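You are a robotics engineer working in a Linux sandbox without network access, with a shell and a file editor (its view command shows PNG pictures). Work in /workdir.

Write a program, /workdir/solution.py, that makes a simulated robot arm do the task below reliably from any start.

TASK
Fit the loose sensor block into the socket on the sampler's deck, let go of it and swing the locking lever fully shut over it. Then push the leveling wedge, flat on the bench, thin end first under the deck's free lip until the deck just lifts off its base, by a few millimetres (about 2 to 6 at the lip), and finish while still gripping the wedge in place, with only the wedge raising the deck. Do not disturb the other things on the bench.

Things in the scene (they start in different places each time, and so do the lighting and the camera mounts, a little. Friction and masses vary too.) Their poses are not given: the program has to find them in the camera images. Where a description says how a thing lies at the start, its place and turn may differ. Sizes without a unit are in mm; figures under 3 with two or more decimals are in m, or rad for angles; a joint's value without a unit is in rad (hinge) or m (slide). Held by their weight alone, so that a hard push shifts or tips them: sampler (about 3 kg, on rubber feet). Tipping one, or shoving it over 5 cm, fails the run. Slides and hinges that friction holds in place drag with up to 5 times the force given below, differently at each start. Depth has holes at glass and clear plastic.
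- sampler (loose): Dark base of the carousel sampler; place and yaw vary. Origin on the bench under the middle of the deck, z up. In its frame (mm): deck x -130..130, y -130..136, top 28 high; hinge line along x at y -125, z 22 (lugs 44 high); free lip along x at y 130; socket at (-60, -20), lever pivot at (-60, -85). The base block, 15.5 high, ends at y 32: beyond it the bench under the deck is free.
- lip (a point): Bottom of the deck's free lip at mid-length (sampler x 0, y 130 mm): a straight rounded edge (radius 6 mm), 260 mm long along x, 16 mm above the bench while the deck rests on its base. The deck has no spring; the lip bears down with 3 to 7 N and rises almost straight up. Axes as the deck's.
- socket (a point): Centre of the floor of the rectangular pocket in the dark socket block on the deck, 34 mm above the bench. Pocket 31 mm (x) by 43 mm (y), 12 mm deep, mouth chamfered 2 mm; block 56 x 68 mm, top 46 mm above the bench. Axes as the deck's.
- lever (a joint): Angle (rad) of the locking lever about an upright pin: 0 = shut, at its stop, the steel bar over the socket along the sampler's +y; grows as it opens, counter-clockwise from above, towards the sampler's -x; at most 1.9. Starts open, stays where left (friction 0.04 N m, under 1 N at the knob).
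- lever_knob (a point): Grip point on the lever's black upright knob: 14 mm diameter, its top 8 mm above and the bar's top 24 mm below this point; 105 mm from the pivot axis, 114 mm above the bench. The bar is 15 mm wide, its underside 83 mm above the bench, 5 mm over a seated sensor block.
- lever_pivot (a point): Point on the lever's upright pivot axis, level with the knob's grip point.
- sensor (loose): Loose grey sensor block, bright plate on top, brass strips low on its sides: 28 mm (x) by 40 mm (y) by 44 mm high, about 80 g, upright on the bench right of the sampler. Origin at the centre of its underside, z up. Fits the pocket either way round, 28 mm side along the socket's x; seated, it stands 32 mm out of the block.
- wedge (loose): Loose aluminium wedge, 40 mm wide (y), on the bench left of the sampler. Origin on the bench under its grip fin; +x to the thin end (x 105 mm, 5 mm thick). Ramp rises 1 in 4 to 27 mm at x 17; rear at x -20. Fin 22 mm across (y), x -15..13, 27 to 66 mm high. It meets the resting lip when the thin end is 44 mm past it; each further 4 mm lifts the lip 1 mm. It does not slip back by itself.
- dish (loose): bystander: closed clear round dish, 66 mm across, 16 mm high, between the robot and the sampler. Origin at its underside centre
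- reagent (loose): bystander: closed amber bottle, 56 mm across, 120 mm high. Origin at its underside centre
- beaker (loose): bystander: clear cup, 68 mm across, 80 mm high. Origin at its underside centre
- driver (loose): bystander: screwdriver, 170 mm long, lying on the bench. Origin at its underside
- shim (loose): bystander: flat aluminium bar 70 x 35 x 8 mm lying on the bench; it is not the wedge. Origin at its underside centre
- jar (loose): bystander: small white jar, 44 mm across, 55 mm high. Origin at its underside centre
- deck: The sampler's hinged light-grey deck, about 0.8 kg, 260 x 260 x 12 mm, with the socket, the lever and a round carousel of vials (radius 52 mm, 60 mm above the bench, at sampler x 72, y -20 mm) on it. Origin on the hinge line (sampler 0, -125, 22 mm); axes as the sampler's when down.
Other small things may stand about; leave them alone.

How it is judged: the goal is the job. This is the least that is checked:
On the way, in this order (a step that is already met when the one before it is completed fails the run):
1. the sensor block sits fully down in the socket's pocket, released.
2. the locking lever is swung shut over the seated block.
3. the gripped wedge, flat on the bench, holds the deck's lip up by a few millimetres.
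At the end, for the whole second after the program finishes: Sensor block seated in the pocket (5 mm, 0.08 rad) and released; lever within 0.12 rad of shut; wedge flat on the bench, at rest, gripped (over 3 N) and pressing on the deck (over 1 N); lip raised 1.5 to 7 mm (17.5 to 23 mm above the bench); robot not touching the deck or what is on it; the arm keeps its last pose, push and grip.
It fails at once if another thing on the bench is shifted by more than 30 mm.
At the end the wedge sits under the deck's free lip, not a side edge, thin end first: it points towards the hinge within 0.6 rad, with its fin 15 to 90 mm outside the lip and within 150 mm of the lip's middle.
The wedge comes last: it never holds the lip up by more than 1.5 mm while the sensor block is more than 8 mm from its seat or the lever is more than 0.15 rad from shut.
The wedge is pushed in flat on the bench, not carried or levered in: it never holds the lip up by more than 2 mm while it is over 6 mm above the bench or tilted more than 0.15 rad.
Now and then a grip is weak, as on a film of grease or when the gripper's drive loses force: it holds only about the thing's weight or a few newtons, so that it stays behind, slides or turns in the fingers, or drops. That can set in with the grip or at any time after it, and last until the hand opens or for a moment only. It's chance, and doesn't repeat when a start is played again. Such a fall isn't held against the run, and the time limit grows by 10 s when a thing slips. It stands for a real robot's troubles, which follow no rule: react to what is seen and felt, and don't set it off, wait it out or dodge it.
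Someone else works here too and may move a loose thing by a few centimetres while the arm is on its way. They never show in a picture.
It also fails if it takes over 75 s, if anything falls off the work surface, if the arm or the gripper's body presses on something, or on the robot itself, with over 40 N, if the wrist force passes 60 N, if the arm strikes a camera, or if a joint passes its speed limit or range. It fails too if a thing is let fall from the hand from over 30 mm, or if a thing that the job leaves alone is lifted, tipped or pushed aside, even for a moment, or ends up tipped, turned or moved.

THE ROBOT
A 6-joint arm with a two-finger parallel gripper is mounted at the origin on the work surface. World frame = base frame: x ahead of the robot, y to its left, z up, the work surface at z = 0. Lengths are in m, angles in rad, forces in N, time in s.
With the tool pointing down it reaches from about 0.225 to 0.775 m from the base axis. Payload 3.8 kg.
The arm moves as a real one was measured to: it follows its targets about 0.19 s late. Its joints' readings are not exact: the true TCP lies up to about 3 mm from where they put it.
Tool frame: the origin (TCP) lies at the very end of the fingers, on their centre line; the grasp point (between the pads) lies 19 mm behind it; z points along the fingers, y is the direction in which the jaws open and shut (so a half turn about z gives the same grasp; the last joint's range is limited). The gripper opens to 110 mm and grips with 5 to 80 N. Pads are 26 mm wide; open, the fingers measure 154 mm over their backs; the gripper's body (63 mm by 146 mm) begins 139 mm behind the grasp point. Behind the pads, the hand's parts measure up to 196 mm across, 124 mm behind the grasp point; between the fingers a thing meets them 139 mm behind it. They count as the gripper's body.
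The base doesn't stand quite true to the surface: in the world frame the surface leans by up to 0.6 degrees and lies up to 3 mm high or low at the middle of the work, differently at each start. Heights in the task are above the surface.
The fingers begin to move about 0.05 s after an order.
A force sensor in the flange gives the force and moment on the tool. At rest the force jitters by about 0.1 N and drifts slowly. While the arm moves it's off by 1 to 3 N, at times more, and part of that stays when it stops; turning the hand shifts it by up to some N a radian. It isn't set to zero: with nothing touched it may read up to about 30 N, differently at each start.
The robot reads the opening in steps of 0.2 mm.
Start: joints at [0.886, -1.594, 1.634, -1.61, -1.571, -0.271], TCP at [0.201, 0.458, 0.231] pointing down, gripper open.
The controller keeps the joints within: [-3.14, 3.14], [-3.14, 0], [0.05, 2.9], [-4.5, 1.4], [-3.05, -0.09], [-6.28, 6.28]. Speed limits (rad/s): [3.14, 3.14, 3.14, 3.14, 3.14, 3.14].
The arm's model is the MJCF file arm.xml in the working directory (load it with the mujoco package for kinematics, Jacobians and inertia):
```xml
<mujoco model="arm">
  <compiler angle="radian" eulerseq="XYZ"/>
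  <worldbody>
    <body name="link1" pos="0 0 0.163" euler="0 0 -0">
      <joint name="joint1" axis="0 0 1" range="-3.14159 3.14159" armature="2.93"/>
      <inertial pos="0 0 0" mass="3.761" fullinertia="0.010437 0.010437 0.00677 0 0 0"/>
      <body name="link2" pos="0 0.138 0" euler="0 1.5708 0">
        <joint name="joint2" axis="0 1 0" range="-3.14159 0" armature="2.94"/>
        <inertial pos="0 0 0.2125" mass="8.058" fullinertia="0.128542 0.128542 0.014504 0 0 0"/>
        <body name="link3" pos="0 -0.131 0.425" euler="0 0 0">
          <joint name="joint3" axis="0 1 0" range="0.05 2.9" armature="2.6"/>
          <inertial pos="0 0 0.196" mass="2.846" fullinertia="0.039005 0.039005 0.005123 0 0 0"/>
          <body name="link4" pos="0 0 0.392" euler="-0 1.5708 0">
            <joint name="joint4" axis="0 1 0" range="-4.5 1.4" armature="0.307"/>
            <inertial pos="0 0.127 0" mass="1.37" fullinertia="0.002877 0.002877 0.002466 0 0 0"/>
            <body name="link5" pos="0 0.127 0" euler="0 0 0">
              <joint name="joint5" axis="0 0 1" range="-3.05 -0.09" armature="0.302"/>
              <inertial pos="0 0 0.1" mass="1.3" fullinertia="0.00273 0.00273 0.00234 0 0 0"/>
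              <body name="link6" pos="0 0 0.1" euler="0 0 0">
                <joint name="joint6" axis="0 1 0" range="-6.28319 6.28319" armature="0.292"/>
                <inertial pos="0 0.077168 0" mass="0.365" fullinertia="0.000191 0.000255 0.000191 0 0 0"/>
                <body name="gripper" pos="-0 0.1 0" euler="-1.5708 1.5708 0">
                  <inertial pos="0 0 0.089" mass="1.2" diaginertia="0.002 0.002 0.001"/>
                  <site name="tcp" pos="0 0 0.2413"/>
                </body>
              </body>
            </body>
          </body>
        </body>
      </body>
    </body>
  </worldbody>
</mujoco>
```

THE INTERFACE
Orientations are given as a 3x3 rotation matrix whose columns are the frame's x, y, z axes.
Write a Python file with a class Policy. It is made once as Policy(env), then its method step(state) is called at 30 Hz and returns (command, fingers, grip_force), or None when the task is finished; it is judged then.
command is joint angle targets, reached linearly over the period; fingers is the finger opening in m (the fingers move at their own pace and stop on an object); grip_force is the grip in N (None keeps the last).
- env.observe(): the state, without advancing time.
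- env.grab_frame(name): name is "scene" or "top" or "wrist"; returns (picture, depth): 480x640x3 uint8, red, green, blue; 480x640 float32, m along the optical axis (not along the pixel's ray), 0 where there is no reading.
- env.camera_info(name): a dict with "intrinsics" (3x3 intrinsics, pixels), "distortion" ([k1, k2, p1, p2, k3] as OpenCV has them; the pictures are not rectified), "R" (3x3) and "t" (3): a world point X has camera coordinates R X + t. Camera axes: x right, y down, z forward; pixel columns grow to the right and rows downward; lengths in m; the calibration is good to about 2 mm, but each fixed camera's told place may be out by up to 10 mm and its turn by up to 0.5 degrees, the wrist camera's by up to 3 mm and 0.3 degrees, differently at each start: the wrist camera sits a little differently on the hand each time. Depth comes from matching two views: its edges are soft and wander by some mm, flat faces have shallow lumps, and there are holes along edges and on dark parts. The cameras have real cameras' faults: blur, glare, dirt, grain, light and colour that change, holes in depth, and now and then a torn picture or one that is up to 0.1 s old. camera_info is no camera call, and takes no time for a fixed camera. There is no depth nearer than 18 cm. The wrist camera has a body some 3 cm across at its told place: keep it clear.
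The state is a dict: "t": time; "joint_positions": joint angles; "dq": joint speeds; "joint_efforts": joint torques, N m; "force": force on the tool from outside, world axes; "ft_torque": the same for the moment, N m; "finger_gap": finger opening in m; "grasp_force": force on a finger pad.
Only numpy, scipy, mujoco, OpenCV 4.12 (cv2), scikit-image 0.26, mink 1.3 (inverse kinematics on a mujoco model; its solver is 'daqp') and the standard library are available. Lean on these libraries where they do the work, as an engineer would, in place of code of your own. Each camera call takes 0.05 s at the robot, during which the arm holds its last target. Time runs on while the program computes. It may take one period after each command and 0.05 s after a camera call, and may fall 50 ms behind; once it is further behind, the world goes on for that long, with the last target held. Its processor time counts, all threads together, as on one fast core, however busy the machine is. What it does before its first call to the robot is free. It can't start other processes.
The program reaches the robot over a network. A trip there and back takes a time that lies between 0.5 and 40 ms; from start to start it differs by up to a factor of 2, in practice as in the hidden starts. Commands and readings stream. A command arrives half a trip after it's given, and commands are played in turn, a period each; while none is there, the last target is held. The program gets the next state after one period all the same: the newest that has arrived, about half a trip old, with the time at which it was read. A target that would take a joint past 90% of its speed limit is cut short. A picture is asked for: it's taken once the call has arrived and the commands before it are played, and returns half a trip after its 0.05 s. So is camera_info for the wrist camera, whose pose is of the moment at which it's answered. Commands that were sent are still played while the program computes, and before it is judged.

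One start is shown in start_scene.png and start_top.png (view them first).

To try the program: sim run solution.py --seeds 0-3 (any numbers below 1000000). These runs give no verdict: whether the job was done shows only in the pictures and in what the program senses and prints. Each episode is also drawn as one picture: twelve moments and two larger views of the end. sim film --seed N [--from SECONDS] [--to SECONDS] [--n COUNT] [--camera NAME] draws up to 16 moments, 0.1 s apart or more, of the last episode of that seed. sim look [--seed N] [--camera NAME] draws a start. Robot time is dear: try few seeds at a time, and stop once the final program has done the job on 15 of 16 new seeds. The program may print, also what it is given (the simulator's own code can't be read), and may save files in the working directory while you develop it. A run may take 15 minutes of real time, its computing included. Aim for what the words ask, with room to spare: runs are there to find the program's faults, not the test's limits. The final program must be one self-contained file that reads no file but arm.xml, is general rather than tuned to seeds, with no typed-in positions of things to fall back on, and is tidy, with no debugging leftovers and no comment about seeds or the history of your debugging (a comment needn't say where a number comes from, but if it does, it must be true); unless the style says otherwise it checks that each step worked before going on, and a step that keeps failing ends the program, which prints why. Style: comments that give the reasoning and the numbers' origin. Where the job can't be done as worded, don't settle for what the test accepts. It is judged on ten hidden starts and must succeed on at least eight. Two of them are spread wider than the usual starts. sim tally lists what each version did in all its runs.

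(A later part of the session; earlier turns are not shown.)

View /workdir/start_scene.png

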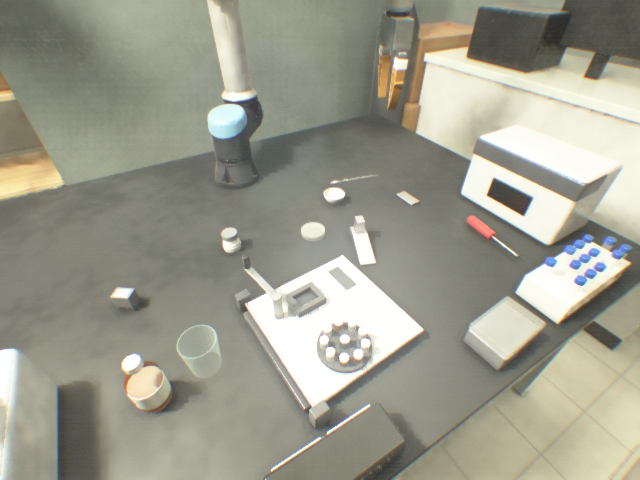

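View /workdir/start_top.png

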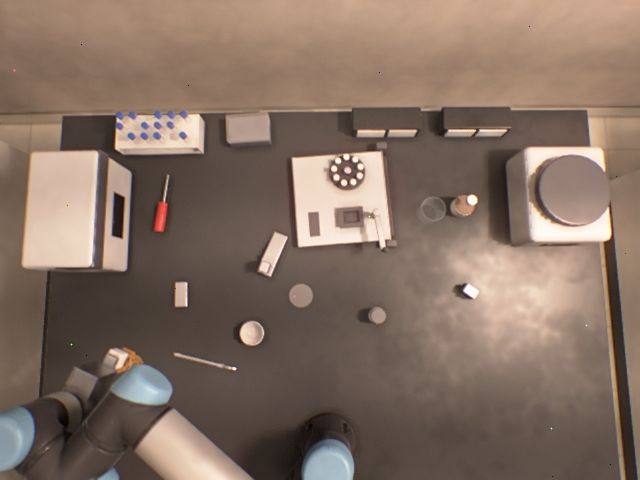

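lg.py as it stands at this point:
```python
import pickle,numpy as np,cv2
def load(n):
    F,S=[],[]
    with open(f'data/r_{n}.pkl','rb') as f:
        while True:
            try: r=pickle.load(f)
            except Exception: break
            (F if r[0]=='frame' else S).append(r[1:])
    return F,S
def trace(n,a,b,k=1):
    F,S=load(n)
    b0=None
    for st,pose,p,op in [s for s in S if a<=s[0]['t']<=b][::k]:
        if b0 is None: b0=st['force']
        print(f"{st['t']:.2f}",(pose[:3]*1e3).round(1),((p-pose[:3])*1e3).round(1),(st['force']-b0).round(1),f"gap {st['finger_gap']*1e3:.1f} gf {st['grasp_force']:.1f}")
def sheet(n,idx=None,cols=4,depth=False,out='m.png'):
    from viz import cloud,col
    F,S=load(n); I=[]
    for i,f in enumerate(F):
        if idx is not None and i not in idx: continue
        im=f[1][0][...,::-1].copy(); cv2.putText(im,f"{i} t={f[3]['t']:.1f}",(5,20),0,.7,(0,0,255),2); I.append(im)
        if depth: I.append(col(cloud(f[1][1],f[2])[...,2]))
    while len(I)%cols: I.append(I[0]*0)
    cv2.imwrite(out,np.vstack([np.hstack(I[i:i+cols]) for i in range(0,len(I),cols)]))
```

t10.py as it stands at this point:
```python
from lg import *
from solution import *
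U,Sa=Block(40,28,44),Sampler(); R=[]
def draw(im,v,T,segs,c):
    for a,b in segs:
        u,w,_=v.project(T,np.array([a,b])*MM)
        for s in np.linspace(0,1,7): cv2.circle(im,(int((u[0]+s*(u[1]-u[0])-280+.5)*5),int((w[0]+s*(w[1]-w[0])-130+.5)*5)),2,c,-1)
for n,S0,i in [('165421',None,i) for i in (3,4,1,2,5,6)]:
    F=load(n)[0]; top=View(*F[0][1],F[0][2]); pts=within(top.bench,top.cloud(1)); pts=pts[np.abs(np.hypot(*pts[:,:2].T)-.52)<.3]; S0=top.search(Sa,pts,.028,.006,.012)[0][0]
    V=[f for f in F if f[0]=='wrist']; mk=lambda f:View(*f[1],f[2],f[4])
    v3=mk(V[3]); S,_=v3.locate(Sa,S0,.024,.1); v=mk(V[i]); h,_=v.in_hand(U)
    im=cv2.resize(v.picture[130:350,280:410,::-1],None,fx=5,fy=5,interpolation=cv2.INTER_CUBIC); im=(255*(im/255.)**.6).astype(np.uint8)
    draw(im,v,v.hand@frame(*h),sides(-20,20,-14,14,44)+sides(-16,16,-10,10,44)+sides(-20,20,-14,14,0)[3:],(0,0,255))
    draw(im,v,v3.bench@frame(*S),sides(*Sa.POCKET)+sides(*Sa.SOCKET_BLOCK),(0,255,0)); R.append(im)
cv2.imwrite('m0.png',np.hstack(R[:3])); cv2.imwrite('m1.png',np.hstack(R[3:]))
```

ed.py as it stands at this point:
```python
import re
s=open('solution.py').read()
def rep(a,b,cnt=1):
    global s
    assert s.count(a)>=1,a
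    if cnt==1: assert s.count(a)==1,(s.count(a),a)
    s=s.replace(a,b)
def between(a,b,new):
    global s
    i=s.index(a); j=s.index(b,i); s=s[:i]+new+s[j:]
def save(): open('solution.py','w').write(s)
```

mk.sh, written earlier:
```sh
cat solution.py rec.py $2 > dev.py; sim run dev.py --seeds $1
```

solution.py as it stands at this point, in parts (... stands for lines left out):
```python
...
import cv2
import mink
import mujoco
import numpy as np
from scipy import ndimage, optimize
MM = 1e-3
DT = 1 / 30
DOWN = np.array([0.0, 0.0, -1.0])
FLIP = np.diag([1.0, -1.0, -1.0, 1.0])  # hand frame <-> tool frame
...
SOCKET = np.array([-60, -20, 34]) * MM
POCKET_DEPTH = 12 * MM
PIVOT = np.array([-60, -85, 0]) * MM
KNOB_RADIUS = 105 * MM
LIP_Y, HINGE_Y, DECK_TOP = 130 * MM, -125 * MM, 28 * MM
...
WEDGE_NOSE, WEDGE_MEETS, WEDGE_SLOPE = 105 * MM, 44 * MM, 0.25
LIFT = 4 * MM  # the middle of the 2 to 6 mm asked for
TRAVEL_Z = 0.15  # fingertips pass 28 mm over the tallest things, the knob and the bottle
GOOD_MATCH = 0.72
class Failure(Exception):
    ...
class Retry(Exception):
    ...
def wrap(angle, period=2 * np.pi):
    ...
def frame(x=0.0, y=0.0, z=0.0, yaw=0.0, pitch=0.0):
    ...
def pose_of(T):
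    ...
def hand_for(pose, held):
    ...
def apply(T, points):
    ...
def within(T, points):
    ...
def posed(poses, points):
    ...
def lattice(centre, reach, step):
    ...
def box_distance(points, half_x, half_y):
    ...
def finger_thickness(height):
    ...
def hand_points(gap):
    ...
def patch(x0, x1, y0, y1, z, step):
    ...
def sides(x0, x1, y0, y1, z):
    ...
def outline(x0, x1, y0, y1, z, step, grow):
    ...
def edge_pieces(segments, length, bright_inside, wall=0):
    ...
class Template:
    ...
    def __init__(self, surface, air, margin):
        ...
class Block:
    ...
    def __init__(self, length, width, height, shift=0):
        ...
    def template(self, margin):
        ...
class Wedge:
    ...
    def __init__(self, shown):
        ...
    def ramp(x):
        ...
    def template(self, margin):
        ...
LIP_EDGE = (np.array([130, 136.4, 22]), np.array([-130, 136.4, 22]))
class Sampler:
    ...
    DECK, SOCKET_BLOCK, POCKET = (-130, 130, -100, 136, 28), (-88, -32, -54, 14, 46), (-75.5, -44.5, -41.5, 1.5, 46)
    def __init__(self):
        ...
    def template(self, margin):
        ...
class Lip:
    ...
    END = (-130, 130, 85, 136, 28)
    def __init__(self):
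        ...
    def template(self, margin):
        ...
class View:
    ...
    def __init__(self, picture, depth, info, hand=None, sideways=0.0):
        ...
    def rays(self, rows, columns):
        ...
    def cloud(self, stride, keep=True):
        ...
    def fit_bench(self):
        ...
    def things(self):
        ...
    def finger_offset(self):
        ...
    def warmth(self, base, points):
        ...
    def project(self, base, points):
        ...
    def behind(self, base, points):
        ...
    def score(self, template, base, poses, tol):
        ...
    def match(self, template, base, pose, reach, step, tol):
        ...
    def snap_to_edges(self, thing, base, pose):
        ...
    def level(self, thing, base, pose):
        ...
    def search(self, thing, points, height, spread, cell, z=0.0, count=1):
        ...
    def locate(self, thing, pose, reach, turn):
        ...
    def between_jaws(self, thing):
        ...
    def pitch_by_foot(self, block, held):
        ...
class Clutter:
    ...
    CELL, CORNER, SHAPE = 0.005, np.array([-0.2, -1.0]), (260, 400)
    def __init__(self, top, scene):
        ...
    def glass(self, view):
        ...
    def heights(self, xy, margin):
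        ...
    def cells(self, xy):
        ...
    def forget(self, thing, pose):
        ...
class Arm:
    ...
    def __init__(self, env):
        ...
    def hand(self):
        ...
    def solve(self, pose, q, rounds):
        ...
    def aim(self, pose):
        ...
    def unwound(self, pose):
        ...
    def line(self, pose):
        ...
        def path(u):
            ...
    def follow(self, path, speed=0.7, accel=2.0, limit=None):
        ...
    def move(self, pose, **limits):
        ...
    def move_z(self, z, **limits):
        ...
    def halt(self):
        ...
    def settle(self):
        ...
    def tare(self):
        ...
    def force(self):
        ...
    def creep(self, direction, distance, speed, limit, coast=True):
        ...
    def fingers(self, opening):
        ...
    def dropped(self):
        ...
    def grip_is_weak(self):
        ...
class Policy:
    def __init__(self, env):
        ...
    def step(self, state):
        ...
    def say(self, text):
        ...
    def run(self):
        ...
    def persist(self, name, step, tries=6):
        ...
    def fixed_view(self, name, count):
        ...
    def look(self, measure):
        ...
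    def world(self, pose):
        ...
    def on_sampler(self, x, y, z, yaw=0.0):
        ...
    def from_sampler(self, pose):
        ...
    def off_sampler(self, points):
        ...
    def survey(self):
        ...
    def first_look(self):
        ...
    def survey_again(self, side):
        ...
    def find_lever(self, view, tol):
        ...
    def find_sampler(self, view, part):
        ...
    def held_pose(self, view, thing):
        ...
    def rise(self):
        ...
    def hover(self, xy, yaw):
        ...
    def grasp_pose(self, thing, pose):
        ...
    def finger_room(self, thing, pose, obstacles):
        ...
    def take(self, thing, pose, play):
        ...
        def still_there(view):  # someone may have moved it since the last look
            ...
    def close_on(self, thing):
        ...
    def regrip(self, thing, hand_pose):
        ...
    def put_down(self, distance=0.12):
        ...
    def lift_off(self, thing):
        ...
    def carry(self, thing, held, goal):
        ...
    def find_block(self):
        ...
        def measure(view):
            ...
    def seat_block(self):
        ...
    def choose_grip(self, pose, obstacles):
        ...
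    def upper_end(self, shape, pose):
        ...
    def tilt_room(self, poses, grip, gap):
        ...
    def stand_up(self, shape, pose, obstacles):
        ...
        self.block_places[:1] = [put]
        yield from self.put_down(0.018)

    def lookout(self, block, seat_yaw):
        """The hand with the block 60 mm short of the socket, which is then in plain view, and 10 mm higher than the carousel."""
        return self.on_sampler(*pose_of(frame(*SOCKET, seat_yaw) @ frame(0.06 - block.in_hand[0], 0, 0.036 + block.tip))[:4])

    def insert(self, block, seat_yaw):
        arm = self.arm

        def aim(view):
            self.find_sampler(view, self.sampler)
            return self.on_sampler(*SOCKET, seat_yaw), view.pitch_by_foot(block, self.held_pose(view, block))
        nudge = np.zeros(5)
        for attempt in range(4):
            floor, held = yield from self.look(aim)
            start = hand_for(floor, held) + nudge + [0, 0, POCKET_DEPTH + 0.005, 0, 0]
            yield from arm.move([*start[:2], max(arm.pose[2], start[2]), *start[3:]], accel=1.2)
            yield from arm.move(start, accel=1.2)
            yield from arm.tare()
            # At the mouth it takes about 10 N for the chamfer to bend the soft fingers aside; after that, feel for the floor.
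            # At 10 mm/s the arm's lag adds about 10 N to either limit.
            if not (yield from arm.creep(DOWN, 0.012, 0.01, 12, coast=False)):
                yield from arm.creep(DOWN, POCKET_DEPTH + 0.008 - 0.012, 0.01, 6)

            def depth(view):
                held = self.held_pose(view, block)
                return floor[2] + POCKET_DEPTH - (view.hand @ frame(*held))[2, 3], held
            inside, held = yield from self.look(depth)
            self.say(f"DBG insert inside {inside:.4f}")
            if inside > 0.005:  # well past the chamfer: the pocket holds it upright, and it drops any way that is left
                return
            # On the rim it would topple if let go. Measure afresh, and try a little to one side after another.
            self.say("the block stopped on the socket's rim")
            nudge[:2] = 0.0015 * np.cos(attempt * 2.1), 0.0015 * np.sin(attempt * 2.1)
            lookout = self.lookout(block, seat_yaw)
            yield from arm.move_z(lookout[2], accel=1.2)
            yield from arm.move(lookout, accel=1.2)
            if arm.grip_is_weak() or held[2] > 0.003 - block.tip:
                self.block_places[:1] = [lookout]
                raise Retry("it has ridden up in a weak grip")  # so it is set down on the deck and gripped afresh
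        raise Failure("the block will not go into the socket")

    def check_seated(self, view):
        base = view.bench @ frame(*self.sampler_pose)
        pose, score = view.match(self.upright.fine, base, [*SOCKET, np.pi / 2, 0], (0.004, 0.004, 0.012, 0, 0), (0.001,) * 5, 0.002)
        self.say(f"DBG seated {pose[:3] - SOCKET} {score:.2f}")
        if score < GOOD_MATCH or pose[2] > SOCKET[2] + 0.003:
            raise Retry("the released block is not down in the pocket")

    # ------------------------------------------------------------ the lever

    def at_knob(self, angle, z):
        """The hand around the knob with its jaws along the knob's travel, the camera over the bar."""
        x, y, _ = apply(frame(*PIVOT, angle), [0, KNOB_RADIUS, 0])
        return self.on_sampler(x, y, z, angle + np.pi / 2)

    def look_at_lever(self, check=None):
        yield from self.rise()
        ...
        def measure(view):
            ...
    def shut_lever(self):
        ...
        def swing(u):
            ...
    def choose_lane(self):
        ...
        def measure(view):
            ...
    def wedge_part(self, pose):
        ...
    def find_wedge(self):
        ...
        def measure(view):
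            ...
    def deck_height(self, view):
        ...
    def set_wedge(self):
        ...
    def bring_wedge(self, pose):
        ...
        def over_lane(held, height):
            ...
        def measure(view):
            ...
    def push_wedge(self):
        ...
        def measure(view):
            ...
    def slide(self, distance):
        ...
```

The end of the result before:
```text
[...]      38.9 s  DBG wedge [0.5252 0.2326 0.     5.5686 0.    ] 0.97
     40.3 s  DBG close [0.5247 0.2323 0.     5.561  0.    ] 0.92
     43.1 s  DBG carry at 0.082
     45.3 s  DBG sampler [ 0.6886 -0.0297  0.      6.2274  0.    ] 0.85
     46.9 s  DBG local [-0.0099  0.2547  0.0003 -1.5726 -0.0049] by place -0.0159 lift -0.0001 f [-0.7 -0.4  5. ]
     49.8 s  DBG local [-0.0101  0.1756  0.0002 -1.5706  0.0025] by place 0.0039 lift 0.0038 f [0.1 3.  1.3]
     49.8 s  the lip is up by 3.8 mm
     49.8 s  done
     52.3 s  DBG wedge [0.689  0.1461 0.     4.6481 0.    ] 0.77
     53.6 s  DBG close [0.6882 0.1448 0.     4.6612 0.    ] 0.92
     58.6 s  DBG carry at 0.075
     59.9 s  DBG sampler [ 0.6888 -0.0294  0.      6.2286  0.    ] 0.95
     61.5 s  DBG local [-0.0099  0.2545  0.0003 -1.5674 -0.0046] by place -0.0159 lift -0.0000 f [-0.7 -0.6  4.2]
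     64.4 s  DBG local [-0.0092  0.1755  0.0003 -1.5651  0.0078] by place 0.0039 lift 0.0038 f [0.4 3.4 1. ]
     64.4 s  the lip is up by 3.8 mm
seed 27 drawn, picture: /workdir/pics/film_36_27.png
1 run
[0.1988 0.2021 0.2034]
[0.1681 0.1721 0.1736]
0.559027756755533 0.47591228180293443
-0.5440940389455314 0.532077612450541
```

```bash
cd /workdir; cat > t10.py <<'E'
from lg import *
from solution import *
import sys
U,Sa=Block(40,28,44),Sampler(); R=[]
def draw(im,v,T,segs,c):
    for a,b in segs:
        u,w,_=v.project(T,np.array([a,b])*MM)
        for s in np.linspace(0,1,7): cv2.circle(im,(int((u[0]+s*(u[1]-u[0])-280+.5)*5),int((w[0]+s*(w[1]-w[0])-120+.5)*5)),2,c,-1)
n=sys.argv[1]
F=load(n)[0]; top=View(*F[0][1],F[0][2]); pts=within(top.bench,top.cloud(1)); pts=pts[np.abs(np.hypot(*pts[:,:2].T)-.52)<.3]; S0=top.search(Sa,pts,.028,.006,.012)[0][0]
V=[f for f in F if f[0]=='wrist']; mk=lambda f:View(*f[1],f[2],f[4])
for i in map(int,sys.argv[2:]):
    v3=mk(V[i-(i+1)%2]); S,_=v3.locate(Sa,S0,.024,.1); v=mk(V[i]); h,_=v.between_jaws(U); h2=v.pitch_by_foot(U,h); print(i,h,h2,apply(frame(*S),SOCKET),S[3])
    im=cv2.resize(v.picture[120:350,280:410,::-1],None,fx=5,fy=5,interpolation=cv2.INTER_CUBIC); im=(255*(im/255.)**.6).astype(np.uint8)
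    draw(im,v,v.hand@frame(*h),sides(-20,20,-14,14,44)+sides(-16,16,-10,10,44)+sides(-20,20,-14,14,0)[3:],(0,0,255))
    draw(im,v,v3.bench@frame(*S),sides(*Sa.POCKET)+sides(*Sa.SOCKET_BLOCK),(0,255,0)); R.append(im)
cv2.imwrite('m0.png',np.hstack(R))
E
python t10.py 360621 5 6 8; python -c "
from lg import *
trace('360621',17.2,18.2,2); print(); trace('360621',21.2,22.1,2);print(); trace('360621',25.0,26.7,3)"
```

View /workdir/m0.png

```text
5 [-0.0004  0.0018 -0.0163  0.0278 -0.0104] [-0.0004  0.0018 -0.0163  0.0278 -0.0104] [ 0.6224 -0.0449  0.034 ] 6.24489952777607
6 [-0.0004  0.0017 -0.0163  0.0268 -0.0107] [-0.0004  0.0017 -0.0163  0.0268 -0.0107] [ 0.6224 -0.0449  0.034 ] 6.24489952777607
8 [ 0.0005  0.0017 -0.0162  0.0428 -0.0314] [ 0.0005  0.0017 -0.0162  0.0428 -0.0314] [ 0.622  -0.0449  0.034 ] 6.244629479158295
17.21 [625.5 -44.6  64.2] [-0.1  0.   2. ] [0. 0. 0.] gap 26.3 gf 29.9
17.27 [625.5 -44.6  63.5] [-0.  -0.   2.1] [0.5 0.3 0.1] gap 26.3 gf 29.9
17.34 [625.5 -44.6  62.8] [-0.   0.   2.1] [ 0.2  0.4 -0.2] gap 26.3 gf 29.9
17.41 [625.5 -44.6  62.2] [-0.1  0.1  2.1] [ 0.6 -0.1 -0.1] gap 26.3 gf 29.9
17.48 [625.5 -44.6  61.5] [-0.  -0.   2.2] [-0.2  0.   2.3] gap 26.3 gf 29.9
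17.54 [625.5 -44.6  60.8] [ 0.2 -0.1  2.6] [-1.4  0.2  8.2] gap 26.3 gf 29.9
17.61 [625.5 -44.6  63.2] [ 0.4 -0.1  0. ] [-2.9  0.1 12.9] gap 26.3 gf 29.9
17.68 [625.5 -44.6  63.2] [ 0.6 -0.2 -0.2] [-3.9  0.5 17. ] gap 26.3 gf 29.9
17.74 [625.5 -44.6  63.2] [ 0.6 -0.2 -0. ] [-1.8  0.3 10.3] gap 26.3 gf 29.9
17.81 [625.5 -44.6  63.2] [ 0.5 -0.2  0.2] [-0.1 -0.5  6. ] gap 26.3 gf 29.9
17.88 [625.5 -44.6  63.2] [ 0.4 -0.2  0.2] [ 0.8 -0.3  4.1] gap 26.3 gf 29.9
17.94 [625.5 -44.6  63.2] [ 0.4 -0.1  0.3] [ 0.7 -0.2  3.5] gap 26.3 gf 29.9
18.01 [625.5 -44.6  63.3] [ 0.4 -0.1  0.2] [ 0.9 -0.   3.3] gap 26.3 gf 29.9
18.15 [625.5 -44.6  66.3] [ 0.3 -0.1 -2.8] [ 0.6 -0.1  2.8] gap 26.3 gf 29.9

21.23 [623.1 -43.3  63.1] [-0.1  0.   2.1] [0. 0. 0.] gap 26.3 gf 29.9
21.29 [623.1 -43.3  62.5] [-0.   0.   2.2] [-0.1 -0.1  0.1] gap 26.3 gf 29.9
21.36 [623.1 -43.3  61.8] [-0.1 -0.   2.2] [ 0.1 -0.   0.1] gap 26.3 gf 29.9
21.43 [623.1 -43.3  61.1] [ 0.  -0.   2.3] [-0.9 -0.2  4.2] gap 26.3 gf 29.9
21.49 [623.1 -43.3  60.5] [ 0.2 -0.2  2.6] [-1.5 -0.6  7.5] gap 26.3 gf 29.9
21.56 [623.1 -43.3  59.8] [ 0.3 -0.3  2.9] [-1.6 -1.1 10.9] gap 26.3 gf 29.9
21.62 [623.1 -43.3  62.6] [ 0.5 -0.4 -0.2] [-3.3 -1.6 14.4] gap 26.3 gf 29.9
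21.69 [623.1 -43.3  62.6] [ 0.6 -0.5 -0.2] [-1.5 -1.  13.5] gap 26.3 gf 29.9
21.76 [623.1 -43.3  62.6] [ 0.6 -0.4  0. ] [-0.5 -0.9  9.6] gap 26.3 gf 29.9
21.82 [623.1 -43.3  62.6] [ 0.5 -0.3  0.3] [ 0.4 -0.7  7.1] gap 26.3 gf 29.9
21.89 [623.1 -43.3  62.6] [ 0.5 -0.2  0.4] [ 0.4 -0.5  6.1] gap 26.3 gf 29.9
21.96 [623.1 -43.3  62.6] [ 0.5 -0.2  0.5] [ 0.6 -0.6  5.4] gap 26.3 gf 29.9
22.02 [623.1 -43.3  62.7] [ 0.5 -0.2  0.4] [ 0.6 -0.5  5.3] gap 26.3 gf 29.9

25.00 [623.2 -45.7  65.2] [-0.1 -0.   1.8] [0. 0. 0.] gap 26.3 gf 29.9
25.10 [623.2 -45.7  64.2] [-0.1  0.   2. ] [0.3 0.5 0.4] gap 26.3 gf 29.9
25.20 [623.2 -45.7  63.2] [-0.1 -0.   2.1] [0.3 0.1 0.3] gap 26.3 gf 29.9
25.30 [623.2 -45.7  62.2] [-0.   0.   2.1] [ 0.1 -0.2  0.1] gap 26.3 gf 29.9
25.40 [623.2 -45.7  61.2] [-0.1  0.   2.1] [ 0.5 -0.   0.2] gap 26.3 gf 29.9
25.50 [623.2 -45.7  60.2] [-0.1  0.   2.2] [0.3 0.1 0.4] gap 26.3 gf 29.9
25.60 [623.2 -45.7  59.2] [-0.1  0.1  2.2] [ 0.5  0.1 -0.2] gap 26.3 gf 29.9
25.70 [623.2 -45.7  58.2] [-0.   0.   2.2] [ 0.  -0.4  0.2] gap 26.3 gf 29.9
25.80 [623.2 -45.7  57.2] [-0.1  0.   2.2] [ 0.1  0.  -0.2] gap 26.3 gf 29.9
25.90 [623.2 -45.7  56.2] [-0.1  0.   2.1] [ 0.2 -0.6 -0.5] gap 26.3 gf 29.9
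26.00 [623.2 -45.7  55.2] [-0.1  0.1  2.1] [-0.2 -0.4 -0.2] gap 26.3 gf 29.9
26.10 [623.2 -45.7  54.2] [-0.1 -0.   2.1] [ 0.2 -0.8 -0.2] gap 26.3 gf 29.9
26.20 [623.2 -45.7  53.2] [-0.1  0.   2.1] [ 0.1 -0.4 -0.2] gap 26.3 gf 29.9
26.30 [623.2 -45.7  52.2] [-0.1  0.   2.1] [-0.1 -0.1 -0.2] gap 26.3 gf 29.9
26.40 [623.2 -45.7  51.2] [-0.   0.   2.2] [-0.1 -0.3  0. ] gap 26.3 gf 29.9
26.50 [623.2 -45.7  50.2] [-0.1  0.   2.2] [ 0.1 -0.5 -0.3] gap 26.3 gf 29.9
26.60 [623.2 -45.7  51.6] [ 0.1 -0.1  0. ] [-1.8 -0.3  6.8] gap 26.3 gf 29.9
```

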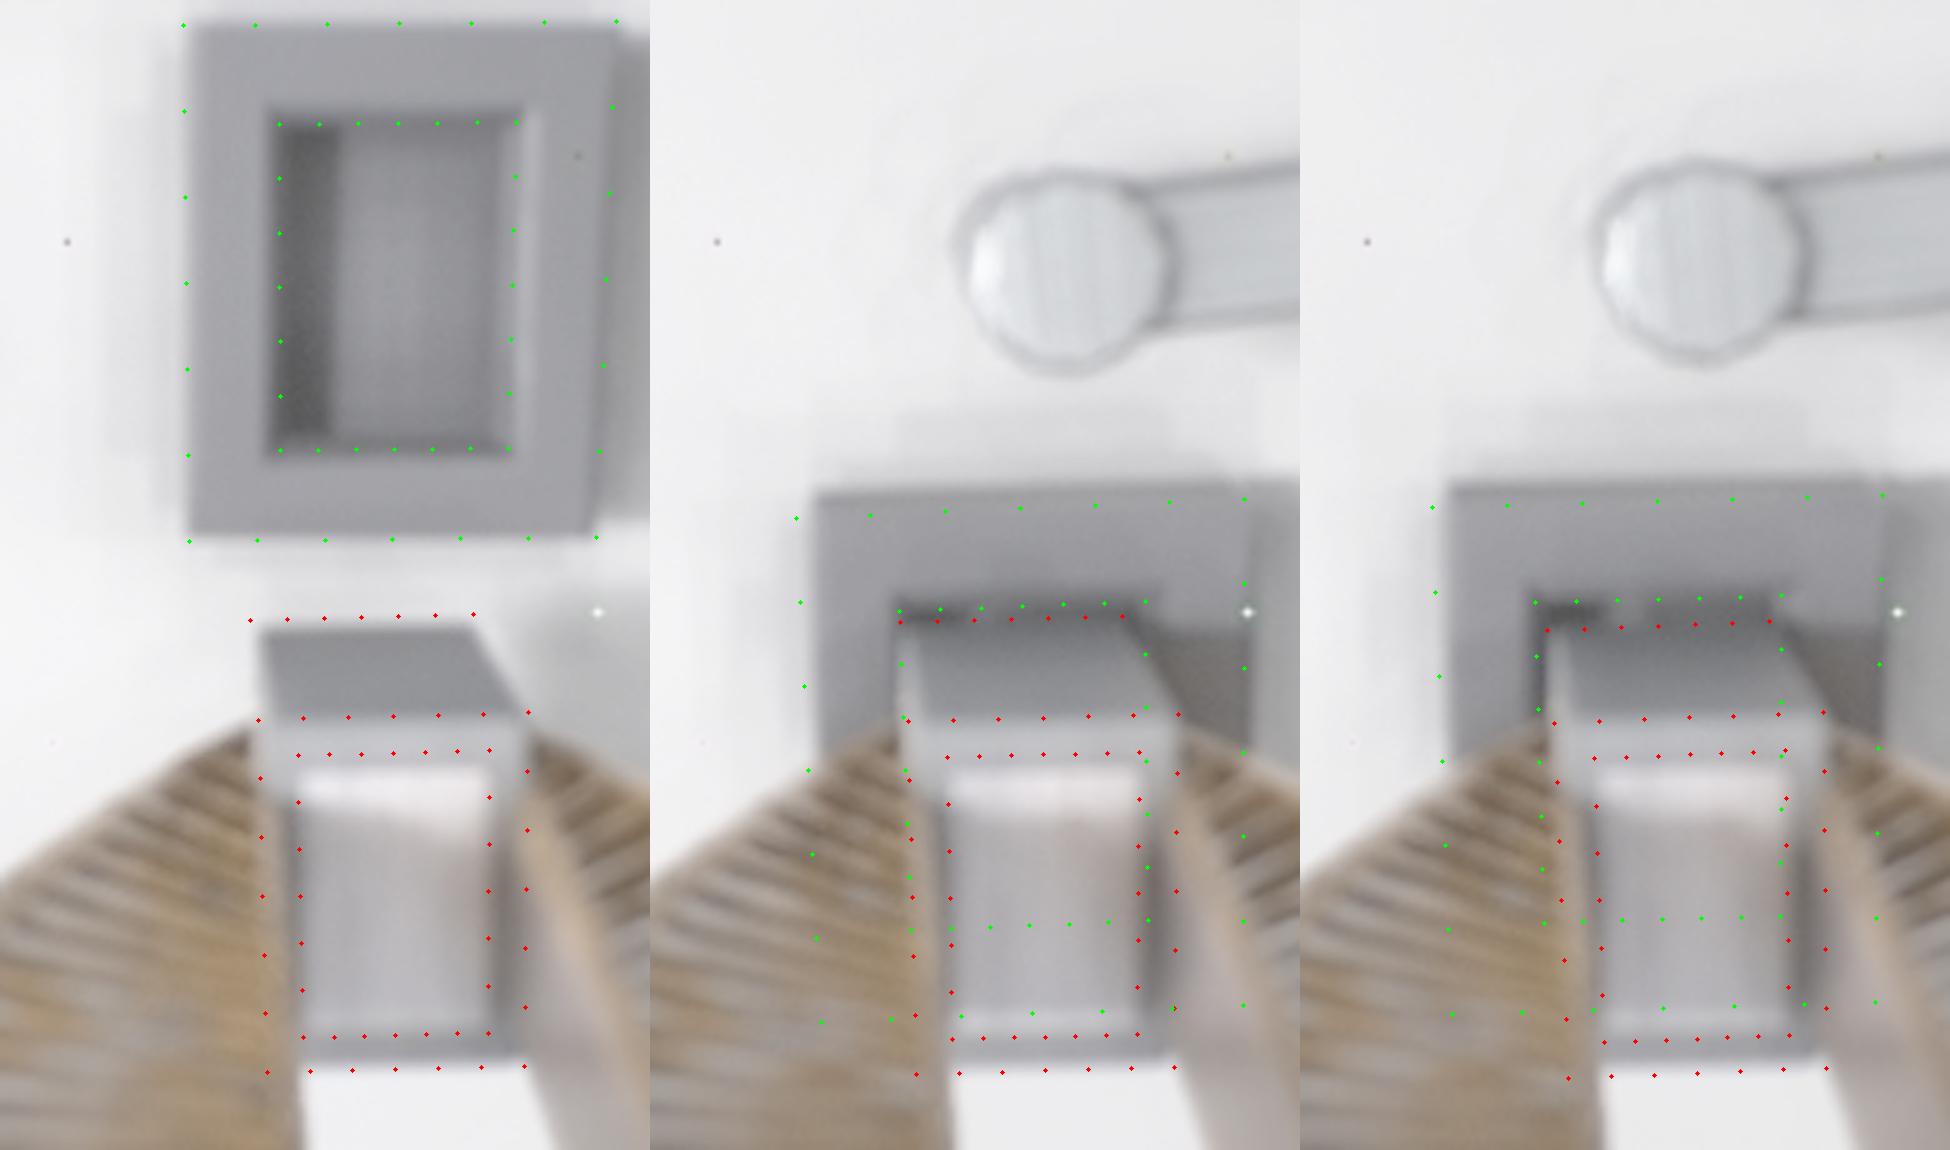

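```bash
cd /workdir; cat > t14.py <<'E'
from lg import *
np.set_printoptions(suppress=True,precision=3,linewidth=200)
for n,wins in (('360621',((12.9,14.1),(17.0,18.0),(21.0,22.0),(26.0,26.9))),('629353',((13.0,13.85),)),('380915',((13.0,14.0),(16.6,17.6)))):
  F,S=load(n)
  for a,b in wins:
    L=[s[0] for s in S if a<=s[0]['t']<=b]; f=np.array([s['force'] for s in L]); m=np.array([s['ft_torque'] for s in L]); f-=f[:5].mean(0); m-=m[:5].mean(0)
    k=f[:,2]>3; print(n,a,k.sum(),'noise',m[:6].std(0))
    for h in (.2413+.017,):
        # r=(x,y,-h): mx = y fz + h fy ; my = -h fx - x fz
        x=-(m[k,1]+h*f[k,0])/f[k,2]; y=(m[k,0]-h*f[k,1])/f[k,2]; print('  x',(x*1e3).round(),'\n  y',(y*1e3).round(),'\n  fz',f[k,2].round())
E
python t14.py
```

```text
360621 12.9 14 noise [0.004 0.002 0.005]
  x [-15.  -9. -17. -11. -10.  -9.  -6.   2.   2.  38.  29.  26.  21.  50.] 
  y [14.  1.  1.  1.  2.  5.  7.  6. 13. 13. -1. -1. -2. 19.] 
  fz [ 6.  8. 11. 13. 16. 17. 14. 10.  7.  6.  4.  4.  4.  3.]
360621 17.0 15 noise [0.003 0.003 0.004]
  x [ 3. -5. -9. -8. -5. -7. -5.  0. 10. 35. 44. 44. 68. 46. 47.] 
  y [ -7.  -4.   4.   4.  -0.  -1.  -2.  -8. -10.  -2. -28. -12. -21. -17. -16.] 
  fz [ 6.  8. 11. 13. 15. 17. 14. 11.  8.  6.  5.  4.  4.  4.  4.]
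360621 21.0 18 noise [0.005 0.004 0.004]
  x [-21. -15. -19. -25. -26. -15. -19. -20. -21. -16. -14. -15. -18. -16.  -1.   3.  18.  -6.] 
  y [  8.  -9.  -3.   1.   1.  -3.  -2.  -2.  -3.  -1.  -2.  -7.  -2.  -5.  -4.  -3.  -3. -22.] 
  fz [ 4.  6.  8.  9. 11. 13. 15. 15. 14. 11. 10.  8.  7.  7.  6.  6.  6.  6.]
360621 26.0 5 noise [0.004 0.004 0.005]
  x [16.  5. -9.  7. 12.] 
  y [-27.  -3.   1.  -8. -10.] 
  fz [4. 7. 9. 6. 5.]
629353 13.0 3 noise [0.003 0.005 0.003]
  x [ -2. -12.   6.] 
  y [ 8. 22. 24.] 
  fz [4. 6. 5.]
380915 13.0 1 noise [0.005 0.008 0.004]
  x [18.] 
  y [7.] 
  fz [5.]
380915 16.6 2 noise [0.004 0.006 0.003]
  x [-21. -23.] 
  y [14.  8.] 
  fz [ 8. 11.]
```

```bash
cd /workdir; cat > t15.py <<'E'
from lg import *
from solution import *
import glob
np.set_printoptions(suppress=True,precision=2,linewidth=200)
Sa=Sampler()
for f in sorted(glob.glob('data/r_*')):
    F=load(f[7:13])[0]; top=View(*F[0][1],F[0][2]); pts=within(top.bench,top.cloud(1)); pts=pts[np.abs(np.hypot(*pts[:,:2].T)-.52)<.3]; S0=top.search(Sa,pts,.028,.006,.012)[0][0]
    V=[x for x in F if x[0]=='wrist']; mk=lambda f:View(*f[1],f[2],f[4]); c=apply(frame(*S0),SOCKET); o=[]
    for a,b in zip(V,V[1:]):
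        d=lambda x:np.hypot(*(x[4][:2,3]-c[:2]))
        if .03<d(a)<.085 and d(b)<.025 and b[4][2,3]<.075 and a[3]['grasp_force']>5:
            va,vb=mk(a),mk(b); S,_=va.locate(Sa,S0,.024,.1); S2=vb.snap_to_edges(Sa,vb.bench,S)
            o.append(((apply(frame(*S2),SOCKET)-apply(frame(*S),SOCKET))@b[4][:3,:2]*1e3,round(a[3]['finger_gap']*1e3)))
    print(f,*o)
E
python t15.py
```

```text
data/r_073021.pkl (array([-3.36,  1.24]), 26)
data/r_150578.pkl (array([2.71, 1.12]), 26)
data/r_165421.pkl (array([-0.54,  1.13]), 26)
data/r_227534.pkl (array([0.56, 1.5 ]), 38)
data/r_344405.pkl (array([0.16, 1.1 ]), 38)
data/r_360621.pkl (array([0.31, 0.59]), 26) (array([0.11, 1.44]), 26) (array([0.32, 0.51]), 26) (array([-0.28,  0.12]), 26)
data/r_369139.pkl (array([3.76, 1.1 ]), 26)
data/r_380915.pkl (array([-3.4 ,  1.21]), 27) (array([3.85, 0.87]), 27) (array([-2.25,  0.62]), 27)
data/r_395254.pkl (array([0.82, 0.77]), 26)
data/r_474840.pkl (array([3.95, 0.32]), 26)
data/r_488153.pkl (array([0.73, 0.56]), 26)
data/r_512751.pkl (array([-0.93,  1.24]), 26)
data/r_522689.pkl
data/r_608095.pkl (array([-0.44,  0.55]), 26)
data/r_629353.pkl (array([-1.04,  0.57]), 26) (array([-1.37,  0.55]), 26)
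data/r_633691.pkl (array([0.07, 0.75]), 26)
data/r_648131.pkl (array([-0.27,  0.96]), 39)
data/r_654480.pkl (array([2.62, 0.38]), 26)
data/r_691892.pkl (array([4.28, 0.45]), 26)
data/r_723172.pkl (array([-2.25,  0.79]), 26)
data/r_791989.pkl (array([2.3 , 0.57]), 26)
```

```bash
cd /workdir; cat > e9.py <<'E'
from ed import *
between("    def insert(self","    def check_seated",'''    def insert(self, block, seat_yaw):
        """Lower the held block into the pocket, which leaves 1.5 mm all round."""
        arm = self.arm

        def aim(view):
            self.find_sampler(view, self.sampler)
            floor = self.on_sampler(*SOCKET, seat_yaw)
            return floor, hand_for(floor, view.pitch_by_foot(block, self.held_pose(view, block)))

        def drift(view):
            # The last 60 mm go astray by about 1 mm sideways. The socket's flanks still show that; its far end is hidden.
            moved = apply(frame(*view.snap_to_edges(self.sampler, view.bench, self.sampler_pose)), SOCKET) - apply(frame(*self.sampler_pose), SOCKET)
            return np.r_[view.hand[:2, 1] * np.clip(moved @ view.hand[:3, 1], -0.002, 0.002), 0, 0, 0]

        def depth(view):
            held = self.held_pose(view, block)
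            return floor[2] + POCKET_DEPTH - (view.hand @ frame(*held))[2, 3], held
        for spread in (0.0015, 0.003):
            floor, seated = yield from self.look(aim)
            start = seated + [0, 0, POCKET_DEPTH + 0.004, 0, 0]
            yield from arm.move([*start[:2], max(arm.pose[2], start[2]), *start[3:]], accel=1.2)
            yield from arm.move(start, accel=1.2)
            start += yield from self.look(drift)
            # Friction holds the block on the chamfer, so pushing harder is no help: tap at places around the first.
            for x, y in ((0, 0), (-1, 1), (-1, -1), (1, 1), (1, -1)):
                yield from arm.move(start + np.r_[frame(*start)[:2, :2] @ (x * spread, y * spread), 0, 0, 0], accel=1.2)
                yield from arm.tare()
                # At 10 mm/s the arm's lag adds about 10 N to the limit.
                yield from arm.creep(DOWN, POCKET_DEPTH + 0.007, 0.01, 5)
                inside, held = yield from self.look(depth)
                self.say(f"DBG insert inside {inside:.4f}")
                if inside > 0.005:  # well past the chamfer: the pocket holds it upright, and it drops any way that is left
                    return
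                self.say("the block stopped on the socket's rim")  # where it would topple if let go
                yield from arm.move_z(start[2], accel=1.2)
                weak = arm.grip_is_weak() or held[2] > 0.003 - block.tip
                if weak:
                    break
            lookout = self.lookout(block, seat_yaw)
            yield from arm.move_z(lookout[2], accel=1.2)
            yield from arm.move(lookout, accel=1.2)
            if weak:
                self.block_places[:1] = [lookout]
                raise Retry("it has ridden up in a weak grip")  # so it is set down on the deck and gripped afresh
        raise Failure("the block will not go into the socket")

''')
save()
E
python e9.py; cat > x7.py <<'E'

# test hook: aim 3 mm off along the pads
class Policy(Policy):
    def find_sampler(s,view,part):
        super().find_sampler(view,part)
        if not getattr(s,'_d',0): s._d=1; s.sampler_pose[1]+=.003*(1 if s.sampler_pose[1]<0 else -1)
    def run(s):
        yield from s.first_look(); yield from s.persist('seat',s.seat_block)
E
sh mk.sh 26-27 x7.py | grep -v "DBG \(close\|lever\|top\|grip\|held\)"; sed -i 's/i==24/i==40/;s/i==31/i==47/' x5.py;  sh mk.sh 20-20 x5.py | grep -v "DBG \(close\|lever\|top\|grip\|held\|sampler\)"
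```

```text
seed 26: ran (23.28 s, 0.19 s of it while the program computed)
  peaks (forces smoothed over 0.04 s; joint_speed as a share of its limit): {'wrist_N': 12.53, 'joint_speed': 0.7}
  printed:
    log data/r_369139.pkl
      2.9 s  DBG block [ 0.5687 -0.2752  0.      4.2231  0.    ] [(0.94, 44), (0.64, 44), (0.62, 44)]
      2.9 s  DBG room [0.0219 0.0259 0.0182 0.0497 0.0437 0.0557]
      8.6 s  DBG carry at 0.122
     11.8 s  DBG sampler [0.6248 0.0583 0.     0.11   0.    ] 0.80
     14.2 s  DBG insert inside -0.0008
     14.2 s  the block stopped on the socket's rim
     15.4 s  DBG insert inside -0.0009
     15.4 s  the block stopped on the socket's rim
     16.7 s  DBG insert inside -0.0010
     16.7 s  the block stopped on the socket's rim
     19.1 s  DBG insert inside 0.0107
     21.9 s  DBG sampler [0.6193 0.0578 0.     0.1021 0.    ] 0.87
     21.9 s  DBG seated [-0.0006 -0.0032  0.0003] 0.94
     21.9 s  the block is seated
seed 27: ran (21.87 s, 0.23 s of it while the program computed)
  peaks (forces smoothed over 0.04 s; joint_speed as a share of its limit): {'wrist_N': 11.52, 'joint_speed': 0.7}; upsets: ['sensor was moved 32 mm at 2.0 s']
  printed:
    log data/r_360621.pkl
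      3.0 s  DBG block [ 0.5973 -0.2573  0.      4.2394  0.    ] [(0.94, 44), (0.71, 28), (0.65, 28)]
      3.0 s  DBG room [0.0283 0.0278 0.0293 0.0611 0.0619 0.0551]
      8.8 s  DBG carry at 0.123
     11.6 s  DBG sampler [ 0.685  -0.0277  0.      6.2456  0.    ] 0.79
     13.8 s  DBG insert inside -0.0007
     13.8 s  the block stopped on the socket's rim
     15.0 s  DBG insert inside -0.0003
     15.0 s  the block stopped on the socket's rim
     17.5 s  DBG insert inside 0.0109
     20.5 s  DBG sampler [ 0.6833 -0.0268  0.      6.2297  0.    ] 0.81
     20.5 s  DBG seated [0.001  0.0016 0.0001] 0.94
     20.5 s  the block is seated
seed 26 drawn, picture: /workdir/pics/film_38_26.png
seed 27 drawn, picture: /workdir/pics/film_38_27.png
2 run
seed 20: ran (41.83 s, 0.82 s of it while the program computed)
  peaks (forces smoothed over 0.04 s; joint_speed as a share of its limit): {'wrist_N': 16.23, 'joint_speed': 0.7}; upsets: ['sensor was moved 26 mm at 2.4 s']
  printed:
    log data/r_150578.pkl
      3.4 s  DBG block [ 0.4034 -0.457   0.      5.0456  0.    ] [(0.88, 44), (0.7, 40), (0.66, 28)]
      3.4 s  DBG room [0.1096 0.1015 0.1179 0.0992 0.104  0.0946]
      8.4 s  DBG carry at 0.122
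      9.9 s  DBG weak True 16.8 of 30.0 z 0.122
     10.2 s  seat the block: it slipped out of the fingers
     12.3 s  DBG block [ 0.3827 -0.3501  0.      1.4161  0.    ] [(0.79, 28), (0.76, 44), (0.64, 28)]
     12.5 s  DBG block [ 0.3822 -0.3501  0.      4.5588  0.    ] [(0.79, 28), (0.76, 44), (0.63, 44)]
     12.5 s  seat the block: the wrist camera does not show the block
     14.6 s  DBG block [0.4078 0.3209 0.     4.2543 0.    ] [(0.71, 28), (0.68, 28), (0.64, 40)]
     14.7 s  DBG block [0.4548 0.0579 0.     3.1827 0.    ] [(0.7, 28), (0.69, 28), (0.63, 40)]
     14.7 s  seat the block: the wrist camera does not show the block
     17.3 s  DBG block [ 0.7012 -0.186   0.      4.5677  0.    ] [(0.79, 44), (0.61, 40), (0.58, 28)]
     17.5 s  DBG block [ 0.701  -0.1872  0.      1.1741  0.    ] [(0.76, 44), (0.65, 40), (0.57, 28)]
     17.5 s  seat the block: the wrist camera does not show the block
     23.1 s  DBG block [ 0.3861 -0.3471  0.      2.9777  0.    ] [(0.97, 28), (0.77, 44), (0.74, 28)]
     24.5 s  DBG brass 0.149
     24.5 s  DBG stand 0
     28.0 s  DBG carry at 0.045
     28.1 s  DBG weak False 30.0 of 30.0 z 0.012
     31.0 s  seat the block: it had fallen over; looking at it again
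     32.4 s  DBG block [ 0.3562 -0.3158  0.      3.1472  0.    ] [(0.95, 28), (0.79, 44), (0.64, 28)]
     32.8 s  DBG brass 0.154
     32.8 s  DBG stand 6
     36.5 s  DBG carry at 0.039
     37.5 s  DBG weak True 21.7 of 30.0 z 0.035
     40.1 s  DBG weak False 81.5 of 80.0 z 0.010
     40.5 s  seat the block: it had fallen over; looking at it again
     40.5 s  giving up: could not seat the block in 6 tries; the last time, it had fallen over; looking at it again
seed 20 drawn, picture: /workdir/pics/film_39_20.png
1 run
```

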